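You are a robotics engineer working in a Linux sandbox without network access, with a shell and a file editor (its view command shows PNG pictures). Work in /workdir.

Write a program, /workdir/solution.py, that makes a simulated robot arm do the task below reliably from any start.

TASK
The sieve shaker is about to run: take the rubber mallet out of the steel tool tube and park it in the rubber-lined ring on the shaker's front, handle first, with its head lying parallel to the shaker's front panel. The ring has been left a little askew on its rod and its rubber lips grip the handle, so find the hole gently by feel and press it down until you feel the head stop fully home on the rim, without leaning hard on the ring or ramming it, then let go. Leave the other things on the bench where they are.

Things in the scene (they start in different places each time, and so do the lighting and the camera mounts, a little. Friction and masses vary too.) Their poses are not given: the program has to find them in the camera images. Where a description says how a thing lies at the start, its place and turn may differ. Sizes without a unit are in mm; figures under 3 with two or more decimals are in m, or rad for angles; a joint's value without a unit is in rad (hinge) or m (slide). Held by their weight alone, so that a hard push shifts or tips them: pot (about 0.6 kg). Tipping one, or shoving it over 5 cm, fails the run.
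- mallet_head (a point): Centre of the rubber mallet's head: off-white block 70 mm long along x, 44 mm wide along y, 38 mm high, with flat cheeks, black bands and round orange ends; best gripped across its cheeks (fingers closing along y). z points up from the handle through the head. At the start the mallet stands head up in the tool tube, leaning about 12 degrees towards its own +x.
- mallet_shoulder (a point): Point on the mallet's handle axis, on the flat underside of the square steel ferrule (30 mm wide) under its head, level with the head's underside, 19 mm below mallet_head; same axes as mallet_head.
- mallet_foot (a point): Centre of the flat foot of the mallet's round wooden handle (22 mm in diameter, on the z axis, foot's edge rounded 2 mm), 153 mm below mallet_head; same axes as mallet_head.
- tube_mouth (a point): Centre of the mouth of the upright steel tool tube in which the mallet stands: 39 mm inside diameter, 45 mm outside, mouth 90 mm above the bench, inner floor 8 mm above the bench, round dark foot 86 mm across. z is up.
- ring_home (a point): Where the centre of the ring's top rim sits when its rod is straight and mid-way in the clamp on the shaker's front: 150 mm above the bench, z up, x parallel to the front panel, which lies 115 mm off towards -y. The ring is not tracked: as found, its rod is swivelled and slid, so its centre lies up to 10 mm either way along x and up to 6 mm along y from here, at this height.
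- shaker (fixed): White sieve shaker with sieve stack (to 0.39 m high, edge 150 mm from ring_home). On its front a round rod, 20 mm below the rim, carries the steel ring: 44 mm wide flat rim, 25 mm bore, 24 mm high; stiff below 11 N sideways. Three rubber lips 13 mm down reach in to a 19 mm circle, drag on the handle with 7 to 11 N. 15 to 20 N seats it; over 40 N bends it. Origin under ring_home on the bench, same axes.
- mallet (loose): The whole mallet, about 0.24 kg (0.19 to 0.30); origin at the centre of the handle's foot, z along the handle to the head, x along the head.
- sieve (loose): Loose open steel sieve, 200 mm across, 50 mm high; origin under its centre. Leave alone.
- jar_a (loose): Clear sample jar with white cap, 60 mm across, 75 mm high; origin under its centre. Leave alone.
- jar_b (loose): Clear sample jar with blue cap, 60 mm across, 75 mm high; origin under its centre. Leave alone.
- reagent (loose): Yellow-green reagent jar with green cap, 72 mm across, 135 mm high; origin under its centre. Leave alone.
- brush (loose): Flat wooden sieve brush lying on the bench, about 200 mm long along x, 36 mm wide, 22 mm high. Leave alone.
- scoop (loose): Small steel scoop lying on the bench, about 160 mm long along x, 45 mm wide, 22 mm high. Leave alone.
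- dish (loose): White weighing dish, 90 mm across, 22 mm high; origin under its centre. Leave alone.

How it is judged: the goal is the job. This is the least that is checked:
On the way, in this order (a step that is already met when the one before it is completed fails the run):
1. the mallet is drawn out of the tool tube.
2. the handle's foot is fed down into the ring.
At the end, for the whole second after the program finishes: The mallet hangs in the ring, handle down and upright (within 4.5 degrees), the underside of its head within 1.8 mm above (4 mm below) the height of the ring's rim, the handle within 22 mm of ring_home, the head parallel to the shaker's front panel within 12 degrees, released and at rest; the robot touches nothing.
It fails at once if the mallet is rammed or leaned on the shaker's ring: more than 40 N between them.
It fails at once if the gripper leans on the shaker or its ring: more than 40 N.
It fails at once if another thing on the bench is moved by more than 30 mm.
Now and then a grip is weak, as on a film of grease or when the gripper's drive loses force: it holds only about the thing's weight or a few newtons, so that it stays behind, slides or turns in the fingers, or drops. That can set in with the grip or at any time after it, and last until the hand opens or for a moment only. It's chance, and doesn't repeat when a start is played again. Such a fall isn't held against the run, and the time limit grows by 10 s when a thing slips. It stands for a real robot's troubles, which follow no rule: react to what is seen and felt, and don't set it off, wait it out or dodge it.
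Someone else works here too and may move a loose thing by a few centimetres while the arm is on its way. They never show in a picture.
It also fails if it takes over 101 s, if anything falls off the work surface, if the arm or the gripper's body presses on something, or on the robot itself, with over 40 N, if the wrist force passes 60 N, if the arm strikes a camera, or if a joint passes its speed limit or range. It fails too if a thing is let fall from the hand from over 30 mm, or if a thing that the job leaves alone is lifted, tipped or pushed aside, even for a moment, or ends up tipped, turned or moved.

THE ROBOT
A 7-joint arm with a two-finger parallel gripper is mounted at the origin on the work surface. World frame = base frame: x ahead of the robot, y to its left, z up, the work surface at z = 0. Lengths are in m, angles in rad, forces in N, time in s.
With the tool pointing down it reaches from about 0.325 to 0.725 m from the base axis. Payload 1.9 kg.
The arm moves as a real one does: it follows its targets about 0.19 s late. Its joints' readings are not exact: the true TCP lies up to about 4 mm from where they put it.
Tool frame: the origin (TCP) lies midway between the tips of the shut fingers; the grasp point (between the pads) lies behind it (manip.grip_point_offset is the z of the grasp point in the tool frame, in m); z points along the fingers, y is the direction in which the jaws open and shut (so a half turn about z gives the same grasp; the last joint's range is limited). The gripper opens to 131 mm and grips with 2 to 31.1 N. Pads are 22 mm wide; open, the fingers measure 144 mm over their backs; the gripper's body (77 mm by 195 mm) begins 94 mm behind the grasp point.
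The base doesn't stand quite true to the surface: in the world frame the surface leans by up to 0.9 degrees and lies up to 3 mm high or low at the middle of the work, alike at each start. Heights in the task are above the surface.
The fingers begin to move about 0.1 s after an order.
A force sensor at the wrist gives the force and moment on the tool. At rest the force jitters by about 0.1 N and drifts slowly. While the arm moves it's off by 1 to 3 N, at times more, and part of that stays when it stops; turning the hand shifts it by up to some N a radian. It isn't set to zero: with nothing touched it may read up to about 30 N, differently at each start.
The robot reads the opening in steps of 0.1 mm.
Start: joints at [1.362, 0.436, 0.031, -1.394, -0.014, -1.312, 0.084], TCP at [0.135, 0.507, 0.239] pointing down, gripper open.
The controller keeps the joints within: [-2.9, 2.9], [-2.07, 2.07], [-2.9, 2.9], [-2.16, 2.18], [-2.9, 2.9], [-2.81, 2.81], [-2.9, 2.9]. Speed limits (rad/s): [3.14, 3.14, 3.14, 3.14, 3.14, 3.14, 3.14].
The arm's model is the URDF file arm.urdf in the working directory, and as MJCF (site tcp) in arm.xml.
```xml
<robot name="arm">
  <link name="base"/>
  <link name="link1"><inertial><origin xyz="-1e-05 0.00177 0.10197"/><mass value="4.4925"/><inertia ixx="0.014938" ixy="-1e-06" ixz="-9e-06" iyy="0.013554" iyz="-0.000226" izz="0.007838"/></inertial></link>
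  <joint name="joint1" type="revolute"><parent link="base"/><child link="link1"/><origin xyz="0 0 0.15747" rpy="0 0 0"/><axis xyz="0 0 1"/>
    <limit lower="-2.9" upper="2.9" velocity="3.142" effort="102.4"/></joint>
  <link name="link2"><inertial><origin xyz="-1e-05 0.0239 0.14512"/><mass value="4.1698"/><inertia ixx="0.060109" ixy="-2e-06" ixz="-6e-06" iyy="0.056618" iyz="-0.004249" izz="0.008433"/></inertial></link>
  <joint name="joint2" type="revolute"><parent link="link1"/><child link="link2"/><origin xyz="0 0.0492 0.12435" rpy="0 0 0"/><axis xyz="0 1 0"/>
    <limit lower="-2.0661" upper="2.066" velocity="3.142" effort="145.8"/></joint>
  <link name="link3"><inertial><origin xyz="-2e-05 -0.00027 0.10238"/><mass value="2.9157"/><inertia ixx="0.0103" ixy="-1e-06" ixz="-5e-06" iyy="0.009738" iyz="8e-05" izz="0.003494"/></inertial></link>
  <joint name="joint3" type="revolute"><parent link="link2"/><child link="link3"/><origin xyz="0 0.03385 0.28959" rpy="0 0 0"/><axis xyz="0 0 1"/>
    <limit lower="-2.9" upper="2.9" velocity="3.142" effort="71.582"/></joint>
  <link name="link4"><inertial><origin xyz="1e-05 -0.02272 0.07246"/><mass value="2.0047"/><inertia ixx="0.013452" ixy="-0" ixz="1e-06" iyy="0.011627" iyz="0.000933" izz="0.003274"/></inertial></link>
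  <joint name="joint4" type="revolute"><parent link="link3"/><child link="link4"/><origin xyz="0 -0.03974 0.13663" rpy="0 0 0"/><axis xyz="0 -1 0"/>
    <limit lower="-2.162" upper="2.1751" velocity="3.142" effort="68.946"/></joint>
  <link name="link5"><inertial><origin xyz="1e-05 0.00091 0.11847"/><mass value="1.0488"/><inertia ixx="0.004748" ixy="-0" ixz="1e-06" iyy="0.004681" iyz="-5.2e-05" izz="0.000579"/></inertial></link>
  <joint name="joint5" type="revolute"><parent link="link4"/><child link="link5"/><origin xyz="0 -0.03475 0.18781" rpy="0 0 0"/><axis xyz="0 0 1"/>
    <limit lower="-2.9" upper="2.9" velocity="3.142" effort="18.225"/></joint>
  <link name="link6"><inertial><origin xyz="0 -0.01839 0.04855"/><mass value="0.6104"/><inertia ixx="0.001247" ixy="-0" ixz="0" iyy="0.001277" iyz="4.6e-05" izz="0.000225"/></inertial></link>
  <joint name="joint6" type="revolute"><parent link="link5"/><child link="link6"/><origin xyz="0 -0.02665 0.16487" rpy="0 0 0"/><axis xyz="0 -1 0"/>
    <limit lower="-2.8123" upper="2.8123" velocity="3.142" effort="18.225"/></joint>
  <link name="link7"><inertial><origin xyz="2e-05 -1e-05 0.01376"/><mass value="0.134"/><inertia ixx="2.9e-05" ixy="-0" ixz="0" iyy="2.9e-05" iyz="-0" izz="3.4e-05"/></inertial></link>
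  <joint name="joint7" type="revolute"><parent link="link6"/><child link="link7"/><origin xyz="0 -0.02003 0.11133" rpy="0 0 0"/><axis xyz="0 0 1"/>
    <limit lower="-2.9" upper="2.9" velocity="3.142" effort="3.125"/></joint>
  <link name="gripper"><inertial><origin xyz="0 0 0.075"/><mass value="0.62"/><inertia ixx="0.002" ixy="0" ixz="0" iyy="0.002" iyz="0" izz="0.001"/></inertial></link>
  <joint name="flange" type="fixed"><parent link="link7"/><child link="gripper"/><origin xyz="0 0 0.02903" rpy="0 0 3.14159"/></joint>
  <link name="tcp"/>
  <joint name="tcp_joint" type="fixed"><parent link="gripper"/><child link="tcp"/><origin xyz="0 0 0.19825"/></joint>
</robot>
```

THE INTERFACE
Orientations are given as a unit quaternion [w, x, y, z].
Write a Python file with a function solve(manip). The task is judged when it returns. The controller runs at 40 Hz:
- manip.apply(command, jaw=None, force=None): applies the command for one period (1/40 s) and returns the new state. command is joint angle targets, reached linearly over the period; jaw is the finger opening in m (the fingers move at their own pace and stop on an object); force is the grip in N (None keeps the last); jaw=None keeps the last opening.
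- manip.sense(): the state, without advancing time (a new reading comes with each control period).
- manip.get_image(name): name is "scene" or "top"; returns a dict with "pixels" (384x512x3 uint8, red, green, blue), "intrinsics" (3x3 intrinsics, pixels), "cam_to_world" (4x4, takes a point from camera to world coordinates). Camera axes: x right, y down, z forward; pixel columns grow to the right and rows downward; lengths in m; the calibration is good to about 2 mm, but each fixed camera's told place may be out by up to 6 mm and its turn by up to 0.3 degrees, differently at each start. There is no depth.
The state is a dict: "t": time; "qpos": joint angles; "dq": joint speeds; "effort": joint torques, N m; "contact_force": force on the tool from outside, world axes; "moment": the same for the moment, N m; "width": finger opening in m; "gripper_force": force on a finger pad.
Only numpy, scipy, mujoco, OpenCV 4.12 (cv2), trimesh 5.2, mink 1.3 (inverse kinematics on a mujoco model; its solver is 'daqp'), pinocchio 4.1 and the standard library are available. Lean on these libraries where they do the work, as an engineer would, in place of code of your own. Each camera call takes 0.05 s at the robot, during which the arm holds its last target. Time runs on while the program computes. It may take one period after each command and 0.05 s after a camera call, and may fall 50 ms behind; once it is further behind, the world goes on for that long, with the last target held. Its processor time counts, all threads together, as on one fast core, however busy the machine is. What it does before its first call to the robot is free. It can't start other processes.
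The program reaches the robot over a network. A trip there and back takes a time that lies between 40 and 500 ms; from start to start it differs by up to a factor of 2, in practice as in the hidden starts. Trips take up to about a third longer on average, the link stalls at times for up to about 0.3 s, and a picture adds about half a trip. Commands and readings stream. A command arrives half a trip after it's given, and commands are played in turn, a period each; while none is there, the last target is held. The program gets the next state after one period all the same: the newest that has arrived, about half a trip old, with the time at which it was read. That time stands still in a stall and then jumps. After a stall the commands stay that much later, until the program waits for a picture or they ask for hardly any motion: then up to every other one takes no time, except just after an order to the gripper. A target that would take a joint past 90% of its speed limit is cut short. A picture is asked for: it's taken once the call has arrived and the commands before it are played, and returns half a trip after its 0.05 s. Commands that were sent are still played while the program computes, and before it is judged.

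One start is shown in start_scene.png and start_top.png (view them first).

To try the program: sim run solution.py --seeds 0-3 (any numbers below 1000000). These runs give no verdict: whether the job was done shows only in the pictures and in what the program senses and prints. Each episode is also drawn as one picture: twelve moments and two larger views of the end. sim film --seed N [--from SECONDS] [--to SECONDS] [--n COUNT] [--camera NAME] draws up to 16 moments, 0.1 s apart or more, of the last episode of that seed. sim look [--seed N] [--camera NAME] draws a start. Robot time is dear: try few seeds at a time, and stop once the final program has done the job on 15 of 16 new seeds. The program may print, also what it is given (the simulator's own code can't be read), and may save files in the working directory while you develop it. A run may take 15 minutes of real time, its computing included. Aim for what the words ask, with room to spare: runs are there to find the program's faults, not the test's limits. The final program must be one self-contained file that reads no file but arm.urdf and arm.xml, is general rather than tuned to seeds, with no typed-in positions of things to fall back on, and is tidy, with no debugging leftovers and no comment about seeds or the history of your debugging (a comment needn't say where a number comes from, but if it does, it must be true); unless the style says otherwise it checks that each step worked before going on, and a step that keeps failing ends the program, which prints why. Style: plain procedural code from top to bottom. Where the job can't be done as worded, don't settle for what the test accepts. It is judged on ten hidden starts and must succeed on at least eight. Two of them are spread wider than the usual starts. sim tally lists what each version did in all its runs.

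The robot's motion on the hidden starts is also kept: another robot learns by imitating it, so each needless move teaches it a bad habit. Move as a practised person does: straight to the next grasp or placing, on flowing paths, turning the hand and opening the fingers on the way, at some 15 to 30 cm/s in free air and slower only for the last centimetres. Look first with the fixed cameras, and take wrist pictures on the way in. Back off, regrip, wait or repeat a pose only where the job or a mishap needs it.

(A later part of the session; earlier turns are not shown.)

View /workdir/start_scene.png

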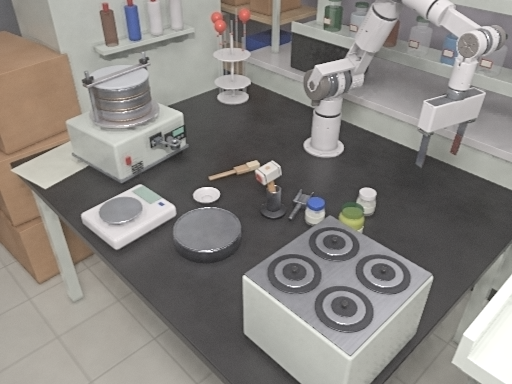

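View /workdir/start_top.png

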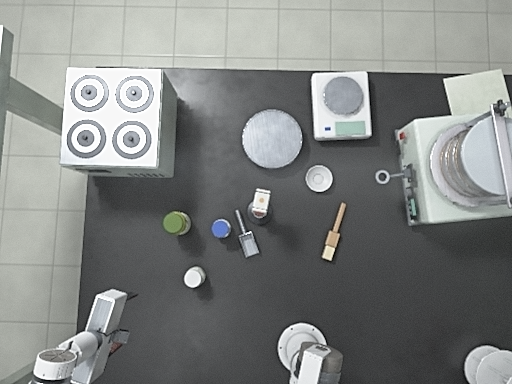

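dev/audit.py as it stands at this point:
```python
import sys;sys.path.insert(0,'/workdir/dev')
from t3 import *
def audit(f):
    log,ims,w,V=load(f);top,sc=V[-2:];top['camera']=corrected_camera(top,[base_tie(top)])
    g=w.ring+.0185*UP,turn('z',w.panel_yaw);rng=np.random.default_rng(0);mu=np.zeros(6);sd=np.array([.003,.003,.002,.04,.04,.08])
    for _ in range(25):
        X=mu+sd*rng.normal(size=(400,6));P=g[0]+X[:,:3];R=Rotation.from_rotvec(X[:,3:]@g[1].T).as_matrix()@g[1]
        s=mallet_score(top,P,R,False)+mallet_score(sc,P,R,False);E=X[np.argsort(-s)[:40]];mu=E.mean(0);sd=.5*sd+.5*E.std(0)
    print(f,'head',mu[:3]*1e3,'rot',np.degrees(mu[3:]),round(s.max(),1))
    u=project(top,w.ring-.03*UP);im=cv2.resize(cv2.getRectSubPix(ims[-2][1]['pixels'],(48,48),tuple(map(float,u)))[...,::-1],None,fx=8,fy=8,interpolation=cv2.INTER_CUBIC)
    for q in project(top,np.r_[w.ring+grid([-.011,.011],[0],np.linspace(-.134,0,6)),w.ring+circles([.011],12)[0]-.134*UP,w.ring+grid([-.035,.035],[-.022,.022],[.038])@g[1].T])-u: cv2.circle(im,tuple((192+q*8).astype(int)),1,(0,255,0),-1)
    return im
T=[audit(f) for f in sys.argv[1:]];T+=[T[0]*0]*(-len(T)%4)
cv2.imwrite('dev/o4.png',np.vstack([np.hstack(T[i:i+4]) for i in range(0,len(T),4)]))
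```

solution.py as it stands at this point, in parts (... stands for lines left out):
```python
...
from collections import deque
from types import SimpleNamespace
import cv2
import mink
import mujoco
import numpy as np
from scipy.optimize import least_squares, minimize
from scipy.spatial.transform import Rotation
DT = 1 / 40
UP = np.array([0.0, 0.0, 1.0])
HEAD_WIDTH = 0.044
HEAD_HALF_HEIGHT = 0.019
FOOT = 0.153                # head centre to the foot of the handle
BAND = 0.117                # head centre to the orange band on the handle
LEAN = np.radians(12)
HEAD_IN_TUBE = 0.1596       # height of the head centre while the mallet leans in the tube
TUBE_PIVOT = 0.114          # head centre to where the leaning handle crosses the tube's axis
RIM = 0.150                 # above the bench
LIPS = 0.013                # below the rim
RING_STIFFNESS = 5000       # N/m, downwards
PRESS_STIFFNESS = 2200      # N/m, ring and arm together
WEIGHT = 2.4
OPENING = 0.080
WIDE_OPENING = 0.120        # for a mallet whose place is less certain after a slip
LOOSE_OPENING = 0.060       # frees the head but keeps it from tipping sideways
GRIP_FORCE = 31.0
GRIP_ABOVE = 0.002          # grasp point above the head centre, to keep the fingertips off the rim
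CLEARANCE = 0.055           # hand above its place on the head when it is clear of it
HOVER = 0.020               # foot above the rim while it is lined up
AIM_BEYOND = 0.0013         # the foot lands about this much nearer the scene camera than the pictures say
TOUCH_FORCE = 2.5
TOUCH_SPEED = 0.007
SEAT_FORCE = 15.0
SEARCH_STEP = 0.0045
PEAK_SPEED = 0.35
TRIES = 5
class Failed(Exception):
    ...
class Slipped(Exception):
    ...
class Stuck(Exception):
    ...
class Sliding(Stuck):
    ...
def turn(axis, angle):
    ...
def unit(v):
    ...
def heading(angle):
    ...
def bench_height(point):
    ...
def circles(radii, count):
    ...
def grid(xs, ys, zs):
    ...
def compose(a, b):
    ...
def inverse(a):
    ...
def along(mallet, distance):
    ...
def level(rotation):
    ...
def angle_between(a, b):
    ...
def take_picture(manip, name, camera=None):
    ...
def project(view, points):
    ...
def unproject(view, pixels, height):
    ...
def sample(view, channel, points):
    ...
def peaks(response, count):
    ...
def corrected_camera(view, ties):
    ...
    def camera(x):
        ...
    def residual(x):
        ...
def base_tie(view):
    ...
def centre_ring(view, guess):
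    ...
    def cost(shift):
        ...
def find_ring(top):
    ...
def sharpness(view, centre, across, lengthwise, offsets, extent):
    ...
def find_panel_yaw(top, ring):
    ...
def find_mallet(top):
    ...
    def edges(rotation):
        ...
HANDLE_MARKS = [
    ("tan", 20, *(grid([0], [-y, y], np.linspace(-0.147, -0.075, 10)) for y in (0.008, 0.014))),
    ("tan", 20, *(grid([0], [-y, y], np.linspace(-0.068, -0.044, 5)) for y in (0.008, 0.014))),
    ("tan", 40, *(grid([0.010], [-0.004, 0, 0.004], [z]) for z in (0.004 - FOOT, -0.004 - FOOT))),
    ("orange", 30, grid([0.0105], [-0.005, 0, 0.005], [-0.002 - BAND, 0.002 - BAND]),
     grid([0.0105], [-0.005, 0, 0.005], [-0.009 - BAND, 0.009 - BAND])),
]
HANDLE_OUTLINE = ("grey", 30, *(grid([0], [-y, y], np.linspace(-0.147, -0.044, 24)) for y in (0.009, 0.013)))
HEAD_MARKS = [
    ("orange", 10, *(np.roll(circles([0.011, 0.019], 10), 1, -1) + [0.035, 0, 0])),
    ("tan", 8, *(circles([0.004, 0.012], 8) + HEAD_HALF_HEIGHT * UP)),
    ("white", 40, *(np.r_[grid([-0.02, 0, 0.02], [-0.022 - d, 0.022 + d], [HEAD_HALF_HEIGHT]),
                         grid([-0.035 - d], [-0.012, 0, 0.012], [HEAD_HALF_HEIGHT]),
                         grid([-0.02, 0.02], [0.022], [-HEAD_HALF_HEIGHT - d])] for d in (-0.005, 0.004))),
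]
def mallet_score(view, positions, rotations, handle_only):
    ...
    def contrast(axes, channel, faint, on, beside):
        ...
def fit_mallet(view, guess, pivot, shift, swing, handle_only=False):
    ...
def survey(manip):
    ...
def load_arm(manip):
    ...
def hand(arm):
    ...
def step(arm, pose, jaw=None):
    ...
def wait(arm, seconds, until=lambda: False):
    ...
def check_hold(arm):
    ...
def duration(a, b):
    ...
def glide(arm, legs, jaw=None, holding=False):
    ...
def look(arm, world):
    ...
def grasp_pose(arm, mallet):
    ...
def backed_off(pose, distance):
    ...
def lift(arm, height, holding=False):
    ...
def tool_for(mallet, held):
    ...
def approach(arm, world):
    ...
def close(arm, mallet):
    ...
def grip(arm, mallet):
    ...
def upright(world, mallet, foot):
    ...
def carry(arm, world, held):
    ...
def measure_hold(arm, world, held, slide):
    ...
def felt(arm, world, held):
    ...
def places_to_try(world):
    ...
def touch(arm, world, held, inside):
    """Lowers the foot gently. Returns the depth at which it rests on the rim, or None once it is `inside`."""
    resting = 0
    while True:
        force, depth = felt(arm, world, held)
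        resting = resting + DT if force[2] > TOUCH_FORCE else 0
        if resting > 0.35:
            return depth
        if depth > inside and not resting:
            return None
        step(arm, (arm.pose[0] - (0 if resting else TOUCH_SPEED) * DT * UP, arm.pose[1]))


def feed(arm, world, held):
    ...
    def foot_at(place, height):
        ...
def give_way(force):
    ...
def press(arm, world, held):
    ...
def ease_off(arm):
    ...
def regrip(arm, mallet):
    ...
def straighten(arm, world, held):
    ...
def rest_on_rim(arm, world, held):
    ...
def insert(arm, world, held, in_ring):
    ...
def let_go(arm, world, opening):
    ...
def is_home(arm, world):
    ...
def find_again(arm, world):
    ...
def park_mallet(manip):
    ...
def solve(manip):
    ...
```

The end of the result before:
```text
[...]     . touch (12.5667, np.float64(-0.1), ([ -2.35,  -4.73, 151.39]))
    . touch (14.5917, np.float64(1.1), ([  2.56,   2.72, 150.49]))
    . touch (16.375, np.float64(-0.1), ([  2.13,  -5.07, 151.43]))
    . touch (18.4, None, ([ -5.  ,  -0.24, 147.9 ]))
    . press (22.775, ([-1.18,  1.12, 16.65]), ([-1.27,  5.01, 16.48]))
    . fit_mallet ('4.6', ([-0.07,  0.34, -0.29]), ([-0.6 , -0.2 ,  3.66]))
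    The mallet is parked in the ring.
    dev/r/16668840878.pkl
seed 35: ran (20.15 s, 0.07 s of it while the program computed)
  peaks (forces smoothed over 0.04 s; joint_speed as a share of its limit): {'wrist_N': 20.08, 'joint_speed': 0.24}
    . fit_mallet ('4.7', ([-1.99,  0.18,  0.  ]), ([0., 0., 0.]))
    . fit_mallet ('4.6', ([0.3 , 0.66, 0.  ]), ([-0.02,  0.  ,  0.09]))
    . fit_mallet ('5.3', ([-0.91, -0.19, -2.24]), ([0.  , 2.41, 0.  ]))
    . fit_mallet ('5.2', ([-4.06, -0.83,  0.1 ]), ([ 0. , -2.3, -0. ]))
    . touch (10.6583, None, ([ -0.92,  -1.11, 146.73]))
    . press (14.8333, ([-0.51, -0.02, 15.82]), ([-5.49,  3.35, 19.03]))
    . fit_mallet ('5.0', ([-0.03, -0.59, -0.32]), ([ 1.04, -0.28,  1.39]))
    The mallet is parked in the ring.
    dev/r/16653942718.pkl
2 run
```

```bash
cd /workdir; python - <<'E'
s=open('solution.py').read()
def rep(a,b):
    global s
    assert s.count(a)==1,(s.count(a),a);s=s.replace(a,b)
rep('''    while True:
        force, depth''','''    for _ in range(round(6 / DT)):
        force, depth''')
rep('''TOUCH_SPEED) * DT * UP, arm.pose[1]))
''','''TOUCH_SPEED) * DT * UP, arm.pose[1]))
    raise Failed("the arm does not get the foot down to the ring")
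''')
open('solution.py','w').write(s)
E
cat solution.py; awk 'length>120{print FILENAME": "FNR}' solution.py; python dev/audit.py dev/r/163* dev/r/166*; cat > dev/df.py <<'E'
import pickle,glob,cv2,numpy as np
T=[]
for f in (sorted(glob.glob('dev/r/163*')+glob.glob('dev/r/166*'))+['dev/r/16086364015.pkl','dev/r/14400649654.pkl','dev/r/16577072678.pkl'])[:12]:
    log,ims=pickle.load(open(f,'rb'));a,b=(cv2.cvtColor(i[1]['pixels'],cv2.COLOR_RGB2GRAY)[100:290,130:370] for i in (ims[0],ims[-2]))
    T.append(cv2.resize(np.dstack([a,a,b]),None,fx=1.6,fy=1.6,interpolation=cv2.INTER_CUBIC))
cv2.imwrite('dev/o.png',np.vstack([np.hstack(T[i:i+4]) for i in range(0,12,4)]))
E
python dev/df.py
```

View /workdir/dev/o.png

```text
"""Take the mallet out of its tube and park it in the ring on the sieve shaker.

Lengths are in m, angles in rad, forces in N. A pose is a pair (position, rotation matrix);
the mallet's pose is that of the centre of its head.
"""
from collections import deque
from types import SimpleNamespace

import cv2
import mink
import mujoco
import numpy as np
from scipy.optimize import least_squares, minimize
from scipy.spatial.transform import Rotation

DT = 1 / 40
UP = np.array([0.0, 0.0, 1.0])

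HEAD_WIDTH = 0.044
HEAD_HALF_HEIGHT = 0.019
FOOT = 0.153                # head centre to the foot of the handle
BAND = 0.117                # head centre to the orange band on the handle
LEAN = np.radians(12)
HEAD_IN_TUBE = 0.1596       # height of the head centre while the mallet leans in the tube
TUBE_PIVOT = 0.114          # head centre to where the leaning handle crosses the tube's axis
RIM = 0.150                 # above the bench
LIPS = 0.013                # below the rim
RING_STIFFNESS = 5000       # N/m, downwards
PRESS_STIFFNESS = 2200      # N/m, ring and arm together
WEIGHT = 2.4

OPENING = 0.080
WIDE_OPENING = 0.120        # for a mallet whose place is less certain after a slip
LOOSE_OPENING = 0.060       # frees the head but keeps it from tipping sideways
GRIP_FORCE = 31.0
GRIP_ABOVE = 0.002          # grasp point above the head centre, to keep the fingertips off the rim
CLEARANCE = 0.055           # hand above its place on the head when it is clear of it
HOVER = 0.020               # foot above the rim while it is lined up
AIM_BEYOND = 0.0013         # the foot lands about this much nearer the scene camera than the pictures say
TOUCH_FORCE = 2.5
TOUCH_SPEED = 0.007
SEAT_FORCE = 15.0
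SEARCH_STEP = 0.0045
PEAK_SPEED = 0.35
TRIES = 5


class Failed(Exception):
    """The job cannot go on."""


class Slipped(Exception):
    """The mallet is out of the hand's hold and has to be found and gripped anew."""


class Stuck(Exception):
    """The handle does not go on into the ring as it should."""


class Sliding(Stuck):
    """The grip is too weak to push the handle on."""


# ---------------------------------------------------------------- geometry

def turn(axis, angle):
    return Rotation.from_euler(axis, angle).as_matrix()


def unit(v):
    return v / np.linalg.norm(v, axis=-1, keepdims=True)


def heading(angle):
    return np.stack([np.cos(angle), np.sin(angle), np.zeros_like(angle)], -1)


def bench_height(point):
    """The bench leans a little in the robot's frame; triangulated with the two cameras."""
    return -0.002 + 0.013 * point[1]


def circles(radii, count):
    return np.asarray(radii)[:, None, None] * heading(np.arange(count) * 2 * np.pi / count)


def grid(xs, ys, zs):
    return np.stack(np.meshgrid(xs, ys, zs, indexing="ij"), -1).reshape(-1, 3)


def compose(a, b):
    return a[0] + a[1] @ b[0], a[1] @ b[1]


def inverse(a):
    return -a[1].T @ a[0], a[1].T


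def along(mallet, distance):
    """The point on the handle's axis `distance` below the head centre."""
    return mallet[0] - distance * mallet[1][:, 2]


def level(rotation):
    """The upright rotation with the same heading."""
    return turn("z", np.arctan2(-rotation[0, 1], rotation[1, 1]))


def angle_between(a, b):
    return Rotation.from_matrix(a @ b.T).magnitude()


# ---------------------------------------------------------------- pictures

def take_picture(manip, name, camera=None):
    """A picture split into the channels used below; `camera` replaces the told camera pose."""
    image = manip.get_image(name)
    r, g, b = cv2.split(image["pixels"].astype(np.float32))
    grey = (r + g + b) / 3
    return {"grey": grey, "log": np.log(grey + 20), "tan": r - b, "orange": r - 2 * g + b,
            "white": grey - 1.5 * abs(r - b),
            "K": image["intrinsics"], "camera": image["cam_to_world"] if camera is None else camera}


def project(view, points):
    camera = view["camera"]
    uvw = (points - camera[:3, 3]) @ (camera[:3, :3] @ view["K"].T)
    return uvw[..., :2] / uvw[..., 2:]


def unproject(view, pixels, height):
    """The points seen at the pixels that lie at a height above the bench."""
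    camera = view["camera"]
    rays = np.c_[pixels, np.ones(len(pixels))] @ np.linalg.inv(view["K"]).T @ camera[:3, :3].T
    drops = rays / rays[:, 2:]
    points = camera[:3, 3] + drops * (height - camera[2, 3])
    return points + drops * bench_height(points.T)[:, None]


def sample(view, channel, points):
    """A channel's values where the world points appear."""
    pixels = project(view, points).astype(np.float32)
    values = cv2.remap(view[channel], pixels.reshape(-1, pixels.shape[-2], 2), None,
                       cv2.INTER_CUBIC, borderMode=cv2.BORDER_REPLICATE)
    return values.reshape(pixels.shape[:-1])


def peaks(response, count):
    rows, columns = np.nonzero((response == cv2.dilate(response, np.ones((7, 7)))) & (response > 0))
    return np.c_[columns, rows][np.argsort(-response[rows, columns])[:count]]


def corrected_camera(view, ties):
    """The camera pose, near the told one, that best meets ties (point, its pixel, error in pixels)."""
    points, pixels, error = map(np.array, zip(*ties))

    def camera(x):
        pose = view["camera"].copy()
        pose[:3, 3] += 0.003 * x[:3]
        pose[:3, :3] = Rotation.from_rotvec(0.0026 * x[3:]).as_matrix() @ pose[:3, :3]
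        return pose

    def residual(x):
        miss = project({**view, "camera": camera(x)}, points) - pixels
        return np.r_[(miss / error[:, None]).ravel(), x]

    return camera(least_squares(residual, np.zeros(6), method="lm").x)


def base_tie(view):
    """Ties the centre of the robot's round foot plate, as seen, to the origin."""
    origin = 0.005 * UP
    radii = np.arange(0.058, 0.104, 0.001)
    spokes = heading(np.radians(np.arange(-40, 130, 3)))
    centre = origin
    for _ in range(2):
        grey = sample(view, "grey", centre + radii[:, None] * spokes[:, None])
        edge = centre + radii[1 + (grey[:, :-2] - grey[:, 2:]).argmax(1), None] * spokes
        fit = least_squares(lambda c: np.linalg.norm(edge[:, :2] - c[:2], axis=1) - c[2],
                            [*centre[:2], 0.08], loss="cauchy", f_scale=0.001)
        centre = np.r_[fit.x[:2], origin[2]]
    trusted = np.median(abs(fit.fun)) < 0.002 and abs(fit.x[2] - 0.08) < 0.004
    return origin, project(view, centre), 0.25 if trusted else 100.0


def centre_ring(view, guess):
    """The centre of the bright rim nearest to the guess."""
    probes = circles([0.0105, 0.0145, 0.020, 0.024], 48)

    def cost(shift):
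        bore, inner, outer, outside = sample(view, "log", guess + np.r_[shift, 0] + probes)
        return -np.tanh(2 * (inner - bore)).mean() - np.tanh(2 * (outer - outside)).mean()

    fit = minimize(cost, [0, 0], method="Nelder-Mead", bounds=[(-0.007, 0.007)] * 2,
                   options={"initial_simplex": [[0, 0], [0.002, 0], [0, 0.002]], "xatol": 1e-4, "fatol": 1})
    return guess + np.r_[fit.x, 0]


def find_ring(top):
    """The centre of the rim: a bright circle with a dark bore and dark surroundings."""
    radius = np.hypot(*np.mgrid[-12:13, -12:13]) * (top["camera"][2, 3] - RIM) / top["K"][0, 0]
    bore, rim, outside = (cv2.filter2D(top["log"], -1, mask / mask.sum()) for mask in (
        radius < 0.009, abs(radius - 0.0175) < 0.0035, abs(radius - 0.0285) < 0.0035))
    candidates = unproject(top, peaks(rim - np.maximum(bore, outside), 30), RIM)
    log = sample(top, "log", candidates[:, None, None] + circles([0.007, 0.0175, 0.028], 24))
    score = np.percentile(log[:, 1] - np.maximum(log[:, 0], log[:, 2]), 25, axis=1)
    if score.max() < 0.15:
        raise Failed("the ring is not to be seen")
    return centre_ring(top, candidates[score.argmax()])


def sharpness(view, centre, across, lengthwise, offsets, extent):
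    """How sharp the edges are that run `lengthwise`, at `offsets` across from the centre."""
    points = centre + offsets[:, None, None] * across + np.linspace(-extent, extent, 40)[:, None] * lengthwise
    return (np.diff(sample(view, "log", points).mean(1)) ** 2).sum()


def find_panel_yaw(top, ring):
    """The direction of the front panel: follow the rod, then line up with the housing's edges."""
    angles = np.radians(np.arange(0, 360, 2))
    spokes = ring - 0.016 * UP + np.arange(0.035, 0.075, 0.004)[:, None] * heading(angles)[:, None]
    rod, left, right = (sample(top, "grey", spokes + side * heading(angles + np.pi / 2)[:, None])
                        for side in (0, 0.012, -0.012))
    rod_angle = angles[np.median(rod - np.maximum(left, right), axis=1).argmax()]
    return np.pi / 2 + max(rod_angle + np.radians(np.arange(-9, 9.1, 0.5)), key=lambda a: sharpness(
        top, ring, heading(a), heading(a + np.pi / 2), np.arange(0.05, 0.16, 0.002), 0.13))


def find_mallet(top):
    """The mallet in its tube: a tan dot on a white face, with an orange end on the side it leans away from."""
    blobs = cv2.GaussianBlur(top["tan"], (0, 0), 1.2) - cv2.GaussianBlur(top["tan"], (0, 0), 3.5)
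    dots = unproject(top, peaks(blobs, 120), HEAD_IN_TUBE + HEAD_HALF_HEIGHT * np.cos(LEAN))
    around = dots[:, None, None] + circles([0.002, 0.015], 16)
    tan, grey = sample(top, "tan", around), sample(top, "grey", around)
    on_white = np.clip(grey[:, 1].min(1) / np.maximum(grey[:, 0].mean(1), 1), 0, 1) ** 4
    dottiness = np.maximum(tan[:, 0].mean(1) - np.percentile(tan[:, 1], 85, axis=1), 0) * on_white
    yaws = np.radians(np.arange(0, 360, 6))
    end = grid([-0.036], [-0.008, 0, 0.008], [-0.012, -0.019, -0.026]) @ turn("y", LEAN).T
    orange = sample(top, "orange", dots[:, None, None] + end @ turn("z", yaws[:, None]).transpose(0, 2, 1)).mean(2)
    score = dottiness * np.clip(orange.max(1), 0, 40)
    best = score.argmax()
    if score[best] < 100:
        raise Failed("the mallet is not to be seen")

    dot = dots[best]
    patch = circles(np.sqrt(np.linspace(0.01, 1, 12)) * 0.012, 24).reshape(-1, 3)
    for _ in range(3):
        tan = sample(top, "tan", dot + patch)
        dot = dot + np.average(patch, 0, np.maximum(tan - (tan.max() + np.percentile(tan, 10)) / 2, 0))

    def edges(rotation):
        x, y, _ = rotation.T
        return (sharpness(top, dot, y, x, np.arange(-0.032, 0.033, 0.001), 0.026)
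                + sharpness(top, dot, x, y, np.arange(-0.042, 0.043, 0.001), 0.018))

    yaws = yaws[orange[best].argmax()] + np.radians(np.arange(-25, 26))
    rotation = max(turn("z", yaws[:, None]) @ turn("y", LEAN), key=edges)
    return dot - HEAD_HALF_HEIGHT * rotation[:, 2], rotation


# The mallet's marks: channel, contrast that counts as faint, points on the mark, points beside it.
# Their x axis (and on the head, y too) is taken to be the one that faces the camera.
HANDLE_MARKS = [
    ("tan", 20, *(grid([0], [-y, y], np.linspace(-0.147, -0.075, 10)) for y in (0.008, 0.014))),
    ("tan", 20, *(grid([0], [-y, y], np.linspace(-0.068, -0.044, 5)) for y in (0.008, 0.014))),
    ("tan", 40, *(grid([0.010], [-0.004, 0, 0.004], [z]) for z in (0.004 - FOOT, -0.004 - FOOT))),
    ("orange", 30, grid([0.0105], [-0.005, 0, 0.005], [-0.002 - BAND, 0.002 - BAND]),
     grid([0.0105], [-0.005, 0, 0.005], [-0.009 - BAND, 0.009 - BAND])),
]
HANDLE_OUTLINE = ("grey", 30, *(grid([0], [-y, y], np.linspace(-0.147, -0.044, 24)) for y in (0.009, 0.013)))
HEAD_MARKS = [
    ("orange", 10, *(np.roll(circles([0.011, 0.019], 10), 1, -1) + [0.035, 0, 0])),
    ("tan", 8, *(circles([0.004, 0.012], 8) + HEAD_HALF_HEIGHT * UP)),
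    ("white", 40, *(np.r_[grid([-0.02, 0, 0.02], [-0.022 - d, 0.022 + d], [HEAD_HALF_HEIGHT]),
                         grid([-0.035 - d], [-0.012, 0, 0.012], [HEAD_HALF_HEIGHT]),
                         grid([-0.02, 0.02], [0.022], [-HEAD_HALF_HEIGHT - d])] for d in (-0.005, 0.004))),
]


def mallet_score(view, positions, rotations, handle_only):
    """How well each of many mallet poses agrees with the picture."""
    x, y, z = rotations.transpose(2, 0, 1)
    sight = view["camera"][:3, 3] - positions
    side = unit(np.cross(z, sight))
    handle_axes = np.stack([np.cross(side, z), side, z], 1)
    head_axes = np.stack([a * np.sign((a * sight).sum(1, keepdims=True)) for a in (x, y)] + [z], 1)

    def contrast(axes, channel, faint, on, beside):
        on, beside = (sample(view, channel, positions[:, None] + points @ axes) for points in (on, beside))
        return (on - beside) / faint

    score = sum(np.arcsinh(contrast(handle_axes, *mark).mean(1)) for mark in HANDLE_MARKS)
    if handle_only:
        return score + 2 * np.arcsinh(abs(contrast(handle_axes, *HANDLE_OUTLINE)).mean(1))
    return score + sum(np.arcsinh(contrast(head_axes, *mark).mean(1)) for mark in HEAD_MARKS)


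def fit_mallet(view, guess, pivot, shift, swing, handle_only=False):
    """The best mallet pose near the guess and its score, by a cross-entropy search.

    `shift` and `swing` say how far it may be off along and about the guess's levelled axes;
    it swings about the point on its handle `pivot` below the head centre.
    """
    frame, centre = level(guess[1]), along(guess, pivot)
    spread = np.r_[shift, swing]
    random = np.random.default_rng(0)
    trials = random.uniform(-1, 1, (2000, 6)) * spread
    for keep in (40, 30, 20, 20, 20, 20, 20):
        turns = Rotation.from_rotvec(trials[:, 3:] @ frame.T).as_matrix()
        positions = centre + (turns @ (guess[0] - centre + trials[:, :3] @ frame.T)[..., None])[..., 0]
        rotations = turns @ guess[1]
        score = mallet_score(view, positions, rotations, handle_only)
        order = np.argsort(-score)[:keep]
        elite = trials[order]
        steps = elite[random.integers(keep, size=250)] - elite[random.integers(keep, size=250)]
        trials = np.clip(np.r_[elite, elite[random.integers(keep // 3, size=250)] + 0.6 * steps], -spread, spread)
    return (positions[order[0]], rotations[order[0]]), score[order[0]]


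def survey(manip):
    """Finds the mallet and the ring from above, and brings the scene camera into line with that."""
    top, scene = take_picture(manip, "top"), take_picture(manip, "scene")
    top["camera"] = corrected_camera(top, [base_tie(top)])
    ring = find_ring(top)
    mallet = find_mallet(top)

    ties = [base_tie(scene)]
    view = {**scene, "camera": corrected_camera(scene, ties)}
    seen, score = fit_mallet(view, mallet, 0, [0.015, 0.015, 0], [0, 0, 0])
    if score < 1.5:
        raise Failed("the two cameras do not agree on the mallet")
    ties.append((mallet[0], project(view, seen[0]), 0.4))
    view["camera"] = corrected_camera(scene, ties)
    ties.append((ring, project(view, centre_ring(view, ring)), 0.3))
    return SimpleNamespace(ring=ring, panel_yaw=find_panel_yaw(top, ring), mallet=mallet,
                           camera=corrected_camera(scene, ties), least_score=min(0.6 * score, 2.2))


# ---------------------------------------------------------------- moving the arm

def load_arm(manip):
    """The arm's model and the inverse kinematics that go with it."""
< truncated lines 343-415 >
...np.linalg.norm(outwards) - 0.63, 0) * 3 - UP
    swing = np.arctan2(outwards[1], outwards[0]) - np.arctan2(arm.pose[0][1], arm.pose[0][0])
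    y = mallet[1][:, 1] * np.sign(mallet[1][:, 1] @ turn("z", swing) @ arm.pose[1][:, 1])
    z = unit(down - y * (y @ down))
    return mallet[0] + GRIP_ABOVE * UP - arm.manip.grip_point_offset * z, np.c_[np.cross(y, z), y, z]


def backed_off(pose, distance):
    return pose[0] - distance * pose[1][:, 2], pose[1]


def lift(arm, height, holding=False):
    goal = arm.pose[0] + height * UP, arm.pose[1]
    glide(arm, [(0, duration(arm.pose, goal), goal)], holding=holding)


def tool_for(mallet, held):
    return compose(mallet, inverse(held))


def approach(arm, world):
    """Brings the open hand over the mallet and looks again, in case it has been moved meanwhile."""
    mallet = world.mallet
    above = backed_off(grasp_pose(arm, mallet), CLEARANCE)
    span = duration(arm.pose, above)
    glide(arm, [(0, span, backed_off(above, 0.025)), (span - 0.8, 0.9, above)], jaw=OPENING)
    seen, score = fit_mallet(look(arm, world), mallet, TUBE_PIVOT, [0.06, 0.06, 0], [0, 0, 0.5])
    if score < world.least_score:
        raise Failed("the mallet is no longer where it was")
    if np.linalg.norm(seen[0] - mallet[0]) > 0.010 or angle_between(seen[1], mallet[1]) > 0.25:
        print("The mallet has been moved.")
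        return seen
    return mallet


def close(arm, mallet):
    """Closes the fingers on the head; returns the mallet's pose in the tool frame."""
    step(arm, arm.pose, jaw=0.0)
    wait(arm, 0.4)
    wait(arm, 1.2, until=lambda: arm.state["gripper_force"] > GRIP_FORCE / 2 and arm.state["width"] < HEAD_WIDTH + 0.002)
    check_hold(arm)
    return compose(inverse(hand(arm)), mallet)


def grip(arm, mallet):
    """Comes down on the head and takes hold of it."""
    goal = grasp_pose(arm, mallet)
    above = backed_off(goal, max((goal[0] - arm.pose[0]) @ goal[1][:, 2], 0))
    span = duration(arm.pose, above)
    sidestep = np.linalg.norm(above[0] - arm.pose[0]) > 0.008 or angle_between(above[1], arm.pose[1]) > 0.15
    glide(arm, [(0, span, above), (0.7 * span if sidestep else 0, duration(above, goal) + 0.1, goal)])
    held = close(arm, mallet)
    if arm.state["gripper_force"] < GRIP_FORCE / 2:
        raise Slipped("the fingers closed with too little force")
    return held


def upright(world, mallet, foot):
    """The mallet upright with its foot at a point and its head along the panel, turned the short way."""
    half_turn = np.pi * (mallet[1][:, 0] @ heading(world.panel_yaw) < 0)
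    return foot + FOOT * UP, turn("z", world.panel_yaw + half_turn)


def carry(arm, world, held):
    """Rights the mallet while drawing it out of the tube, and swings it over the ring."""
    mallet = compose(arm.pose, held)
    goal = upright(world, mallet, world.ring + HOVER * UP)
    top = goal[0] + 0.012 * UP
    drawn = tool_for((np.r_[mallet[0][:2], top[2]], mallet[1]), held)
    righted = tool_for((np.r_[world.tube[0][:2], top[2]], level(mallet[1])), held)
    over = tool_for((top, goal[1]), held)
    span = duration(righted, over)
    glide(arm, [(0, 1.2, drawn), (0.2, 0.8, righted), (0.7, span, over), (span, 0.8, tool_for(goal, held))],
          holding=True)


def measure_hold(arm, world, held, slide):
    """Where the mallet really sits in the hand, seen right next to the ring."""
    wait(arm, 0.2)
    view = look(arm, world)
    check_hold(arm)
    expected = compose(hand(arm), held)
    seen, score = fit_mallet(view, expected, 0, [0.025, 0, slide], [0, 0.7, 0])
    if score < world.least_score:
        raise Failed("the fingers hold something, but the mallet is not to be seen in them")
    seen, _ = fit_mallet(view, seen, FOOT, [0.005, 0, 0.005], [0, 0.05, 0], handle_only=True)
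    # One camera leaves the distance open. The fit has the head midway between the fingers; unless it
    # has slid, its height is known too, and rather better, so the two share what is left over.
    sight = unit(along(seen, FOOT) - view["camera"][:3, 3])
    rise = seen[0][2] - expected[0][2]
    if abs(rise) < 0.0045:
        seen = seen[0] - sight * rise * sight[2] / (sight[2] ** 2 + 0.3 * (sight @ seen[1][:, 1]) ** 2), seen[1]
    world.mallet = seen
    return compose(inverse(hand(arm)), seen)


def felt(arm, world, held):
    """The force on the mallet, and how deep its foot is below the rim, which gives under that force."""
    check_hold(arm)
    force = np.mean(list(arm.forces)[-3:], 0) - arm.zero
    return force, world.ring[2] - force[2] / RING_STIFFNESS - along(compose(hand(arm), held), FOOT)[2]


def places_to_try(world):
    """A honeycomb of places for the foot, likeliest first: it is least sure along the camera's line of sight."""
    away = unit((world.ring - world.camera[:3, 3]) * [1, 1, 0])
    cells = [(i + j / 2, 0.866 * j) for i in range(-3, 4) for j in range(-2, 3)]
    cells.sort(key=lambda cell: np.hypot(cell[0] - 0.2, 1.6 * cell[1]))
    return [world.ring + (AIM_BEYOND + SEARCH_STEP * a) * away + SEARCH_STEP * b * np.cross(UP, away)
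            for a, b in cells[:25]]


def touch(arm, world, held, inside):
    """Lowers the foot gently. Returns the depth at which it rests on the rim, or None once it is `inside`."""
    resting = 0
    for _ in range(round(6 / DT)):
        force, depth = felt(arm, world, held)
        resting = resting + DT if force[2] > TOUCH_FORCE else 0
        if resting > 0.35:
            return depth
        if depth > inside and not resting:
            return None
        step(arm, (arm.pose[0] - (0 if resting else TOUCH_SPEED) * DT * UP, arm.pose[1]))
    raise Failed("the arm does not get the foot down to the ring")


def feed(arm, world, held):
    """Feels for the bore with light touches, lifting the foot off the rim between them."""
    wait(arm, 0.1)
    arm.zero = np.mean(list(arm.forces)[-4:], 0)
    mallet = compose(arm.pose, held)

    def foot_at(place, height):
        return tool_for(upright(world, mallet, place + height * UP), held)

    place = world.places[0]
    span = duration(arm.pose, foot_at(place, HOVER))
    far_off = np.linalg.norm(along(mallet, FOOT) - place - HOVER * UP) > 0.012
    glide(arm, [(0, span, foot_at(place, HOVER)), (span - 0.2 if far_off else 0, 0.7, foot_at(place, 0.003))],
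          holding=True)
    rim = touch(arm, world, held, inside=0.006)
    while rim is not None:
        if not -0.002 < rim < 0.0035:
            raise Stuck("the rim is not felt where the foot should meet it")
        place = world.places.pop(0)
        if not world.places:
            raise Failed("the ring's bore was not found")
        glide(arm, [(0, 0.3, foot_at(place, 0.004 - rim)), (0.2, 0.35, foot_at(world.places[0], 0.004 - rim)),
                    (0.45, 0.25, foot_at(world.places[0], 0.002 - rim))], holding=True)
        wait(arm, 0.5, until=lambda: felt(arm, world, held)[0][2] < TOUCH_FORCE)
        rim = touch(arm, world, held, inside=rim + 0.0045)


def give_way(force):
    """One period's sideways step that eases any side load beyond what pressing itself brings."""
    free = 1.5 + 0.15 * abs(force[2])
    load = max(np.linalg.norm(force[:2]), free)
    return force * [1, 1, 0] / load * min(0.001 * (load - free), 0.004) * DT


def press(arm, world, held):
    """Pushes the handle through the lips, briskly in mid-way, until the head stops on the rim."""
    position, rotation = compose(arm.pose, held)
    full_depth = FOOT - HEAD_HALF_HEIGHT
    _, first_depth = felt(arm, world, held)
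    speed, pressed, slack, drags, enough = TOUCH_SPEED, 0, 0, [], SEAT_FORCE
    for _ in range(round(15 / DT)):
        force, depth = felt(arm, world, held)
        if 0.6 * full_depth < depth < full_depth - 0.006:
            drags.append(force[2])
            enough = np.clip(np.median(drags) + 4, SEAT_FORCE, SEAT_FORCE + 3)
        pressed = pressed + DT if force[2] > enough else 0
        slack = slack + DT if force[2] < 6.5 else 0
        if pressed > 0.08 and abs(depth - full_depth) < 0.007:
            world.mallet = position, rotation
            return
        if pressed > 0.7:
            break
        weak = slack > 0.6 or arm.state["gripper_force"] < GRIP_FORCE / 2
        if (weak and depth > first_depth + 0.016) or depth > full_depth + 0.007:
            raise Sliding("the fingers slide down over the head")
        wanted = (0.0012 if depth < 0.018 else 0.0006) * (enough + 4 - force[2])
        if depth > 0.015 and slack < 0.1 and not pressed:
            to_go = position[2] - world.ring[2] - HEAD_HALF_HEIGHT
            wanted = max(wanted, min(5 * to_go + 0.012, 0.08))
        speed += np.clip(wanted - speed, -0.5 * DT, 0.2 * DT)
        position = position + give_way(force) - speed * DT * UP
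        step(arm, tool_for((position, rotation), held))
    raise Stuck("the handle stops short")


def ease_off(arm):
    """Takes the load off the ring."""
    load = max(arm.state["contact_force"][2] - arm.zero[2] - WEIGHT, 0)
    glide(arm, [(0, 0.3, (arm.pose[0] + load / PRESS_STIFFNESS * UP, arm.pose[1]))])
    wait(arm, 0.25)


def regrip(arm, mallet):
    """Takes a fresh hold of a mallet that stands in the ring, before it has time to tip."""
    position, rotation = arm.pose
    goal = mallet[0] + GRIP_ABOVE * UP - arm.manip.grip_point_offset * rotation[:, 2]
    glide(arm, [(0.05, 0.25 + 4 * np.linalg.norm(goal - position), (goal, rotation))], jaw=LOOSE_OPENING)
    return close(arm, mallet)


def straighten(arm, world, held):
    """Stands the mallet upright about the place where the ring holds it."""
    mallet = compose(arm.pose, held)
    above_lips = min((mallet[0][2] - world.ring[2] + LIPS) / mallet[1][2, 2], FOOT)
    foot = along(mallet, above_lips) - (FOOT - above_lips) * UP
    goal = tool_for(upright(world, mallet, foot), held)
    glide(arm, [(0, duration(arm.pose, goal), goal)], holding=True)


def rest_on_rim(arm, world, held):
    """Corrects the hold along the camera's line of sight so that the foot stands where it is felt, on the rim."""
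    force, depth = felt(arm, world, held)
    if force[2] < TOUCH_FORCE / 2:
        return held
    sight = world.camera[:3, 3] - world.ring
    shift = sight / sight[2] * np.clip(depth - 0.001, -0.008, 0.008)
    return held[0] + hand(arm)[1].T @ shift, held[1]


def insert(arm, world, held, in_ring):
    """Gets the held mallet into the ring and home, with a fresh grip or a fresh start if it sticks."""
    for _ in range(TRIES):
        held = measure_hold(arm, world, held, slide=0.04)
        try:
            if in_ring:
                straighten(arm, world, held)
            else:
                feed(arm, world, held)
            press(arm, world, held)
            ease_off(arm)
            return
        except Stuck as reason:
            print(f"Stuck: {reason}.")
            # Letting go drops a mallet that stands on the rim, so short of the lips only a weak grip is renewed.
            safe_depth = 0.009 if isinstance(reason, Sliding) else 2 * LIPS
        ease_off(arm)
        held = measure_hold(arm, world, held, slide=0.09)
        _, depth = felt(arm, world, held)
        off_centre = np.linalg.norm(along(world.mallet, FOOT - depth) - world.ring)
        in_ring = depth > safe_depth and off_centre < 0.015
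        if in_ring:
            held = regrip(arm, world.mallet)
        else:
            held = rest_on_rim(arm, world, held)
            lift(arm, HOVER + depth, holding=True)
    raise Failed(f"the handle is still not home after {TRIES} tries")


def let_go(arm, world, opening):
    """Opens the hand and lifts it clear of the head."""
    step(arm, arm.pose, jaw=opening)
    wait(arm, 0.2 if arm.state["width"] > HEAD_WIDTH - 0.004 else 0.5)
    height = world.mallet[0][2] + CLEARANCE - arm.pose[0][2]
    if height > 0:
        lift(arm, height)


def is_home(arm, world):
    """Whether the mallet is seen hanging on the rim."""
    home = world.ring + HEAD_HALF_HEIGHT * UP, turn("z", world.panel_yaw)
    seen, score = fit_mallet(look(arm, world), home, HEAD_HALF_HEIGHT + LIPS, [0, 0, 0.04], [0.04, 0.04, 0.1])
    return score > world.least_score and abs(seen[0][2] - home[0][2]) < 0.007


def find_again(arm, world):
    """The pose of a mallet that got away, and whether it is in the ring rather than in the tube."""
    wait(arm, 0.4)
    view = look(arm, world)
    hanging = world.ring + 0.085 * UP, turn("z", world.panel_yaw)
    in_ring = fit_mallet(view, hanging, 0.085 + LIPS, [0, 0, 0.075], [0.4, 0.4, 0.5])
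    standing = world.tube[0] + TUBE_PIVOT * UP, world.tube[1]
    # A sideways lean is hard to judge from one camera, so it is believed only if it fits clearly better.
    square, askew = (fit_mallet(view, standing, TUBE_PIVOT, [0.008, 0.008, 0], [roll, LEAN, 0.6]) for roll in (0, LEAN))
    in_tube = askew if askew[1] > square[1] + 0.4 else square
    mallet, score = max(in_ring, in_tube, key=lambda fit: fit[1])
    if score < world.least_score:
        raise Failed("the mallet is neither in the ring nor in the tube; it has probably fallen on the bench")
    return mallet, in_ring[1] > in_tube[1]


def park_mallet(manip):
    arm = load_arm(manip)
    world = survey(manip)
    world.places = places_to_try(world)
    arm.state = manip.sense()
    arm.commanded.update(arm.state["qpos"])
    arm.pose = hand(arm)
    arm.zero = arm.state["contact_force"] - WEIGHT * UP

    world.mallet, in_ring = approach(arm, world), False
    world.tube = along(world.mallet, TUBE_PIVOT), level(world.mallet[1])
    for _ in range(TRIES):
        try:
            held = grip(arm, world.mallet)
            if not in_ring:
                carry(arm, world, held)
            insert(arm, world, held, in_ring)
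            let_go(arm, world, OPENING)
            if is_home(arm, world):
                return
            print("The mallet is not seen on the rim.")
        except Slipped as reason:
            print(f"Slipped: {reason}.")
            let_go(arm, world, WIDE_OPENING)
        world.mallet, in_ring = find_again(arm, world)
    raise Failed(f"the mallet is still not home after {TRIES} grips")


def solve(manip):
    try:
        park_mallet(manip)
        print("The mallet is parked in the ring.")
    except Failed as reason:
        print(f"Stopped: {reason}.")
solution.py: 397
solution.py: 454
dev/r/16321316807.pkl head [ 0.8 -1.   3. ] rot [ 3.  -0.3 -0. ] 11.4
dev/r/16321771761.pkl head [-0.7  1.8  1.2] rot [ 0.3 -2.1  1.5] 10.5
dev/r/16326569868.pkl head [-2.  -3.1 -1.4] rot [ 1.3  0.4 -0.8] 10.4
dev/r/16332586065.pkl head [-0.9  2.1  1.6] rot [-0.1 -1.7  0.7] 10.0
dev/r/16347611439.pkl head [0.  0.3 0.6] rot [ 1.9 -0.6 -2.2] 11.4
dev/r/16350793359.pkl head [-0.1  0.1  1.7] rot [ 0.7 -1.9  3.2] 11.6
dev/r/16621254338.pkl head [-1.5  0.3  0.4] rot [-2.6 -1.3  2. ] 12.0
dev/r/16653942718.pkl head [-1.  -2.  -0.9] rot [ 1.  -0.1 -0.6] 10.3
dev/r/16668840878.pkl head [-0.1  2.3  1.2] rot [-0.3 -0.  -1.2] 10.1
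```

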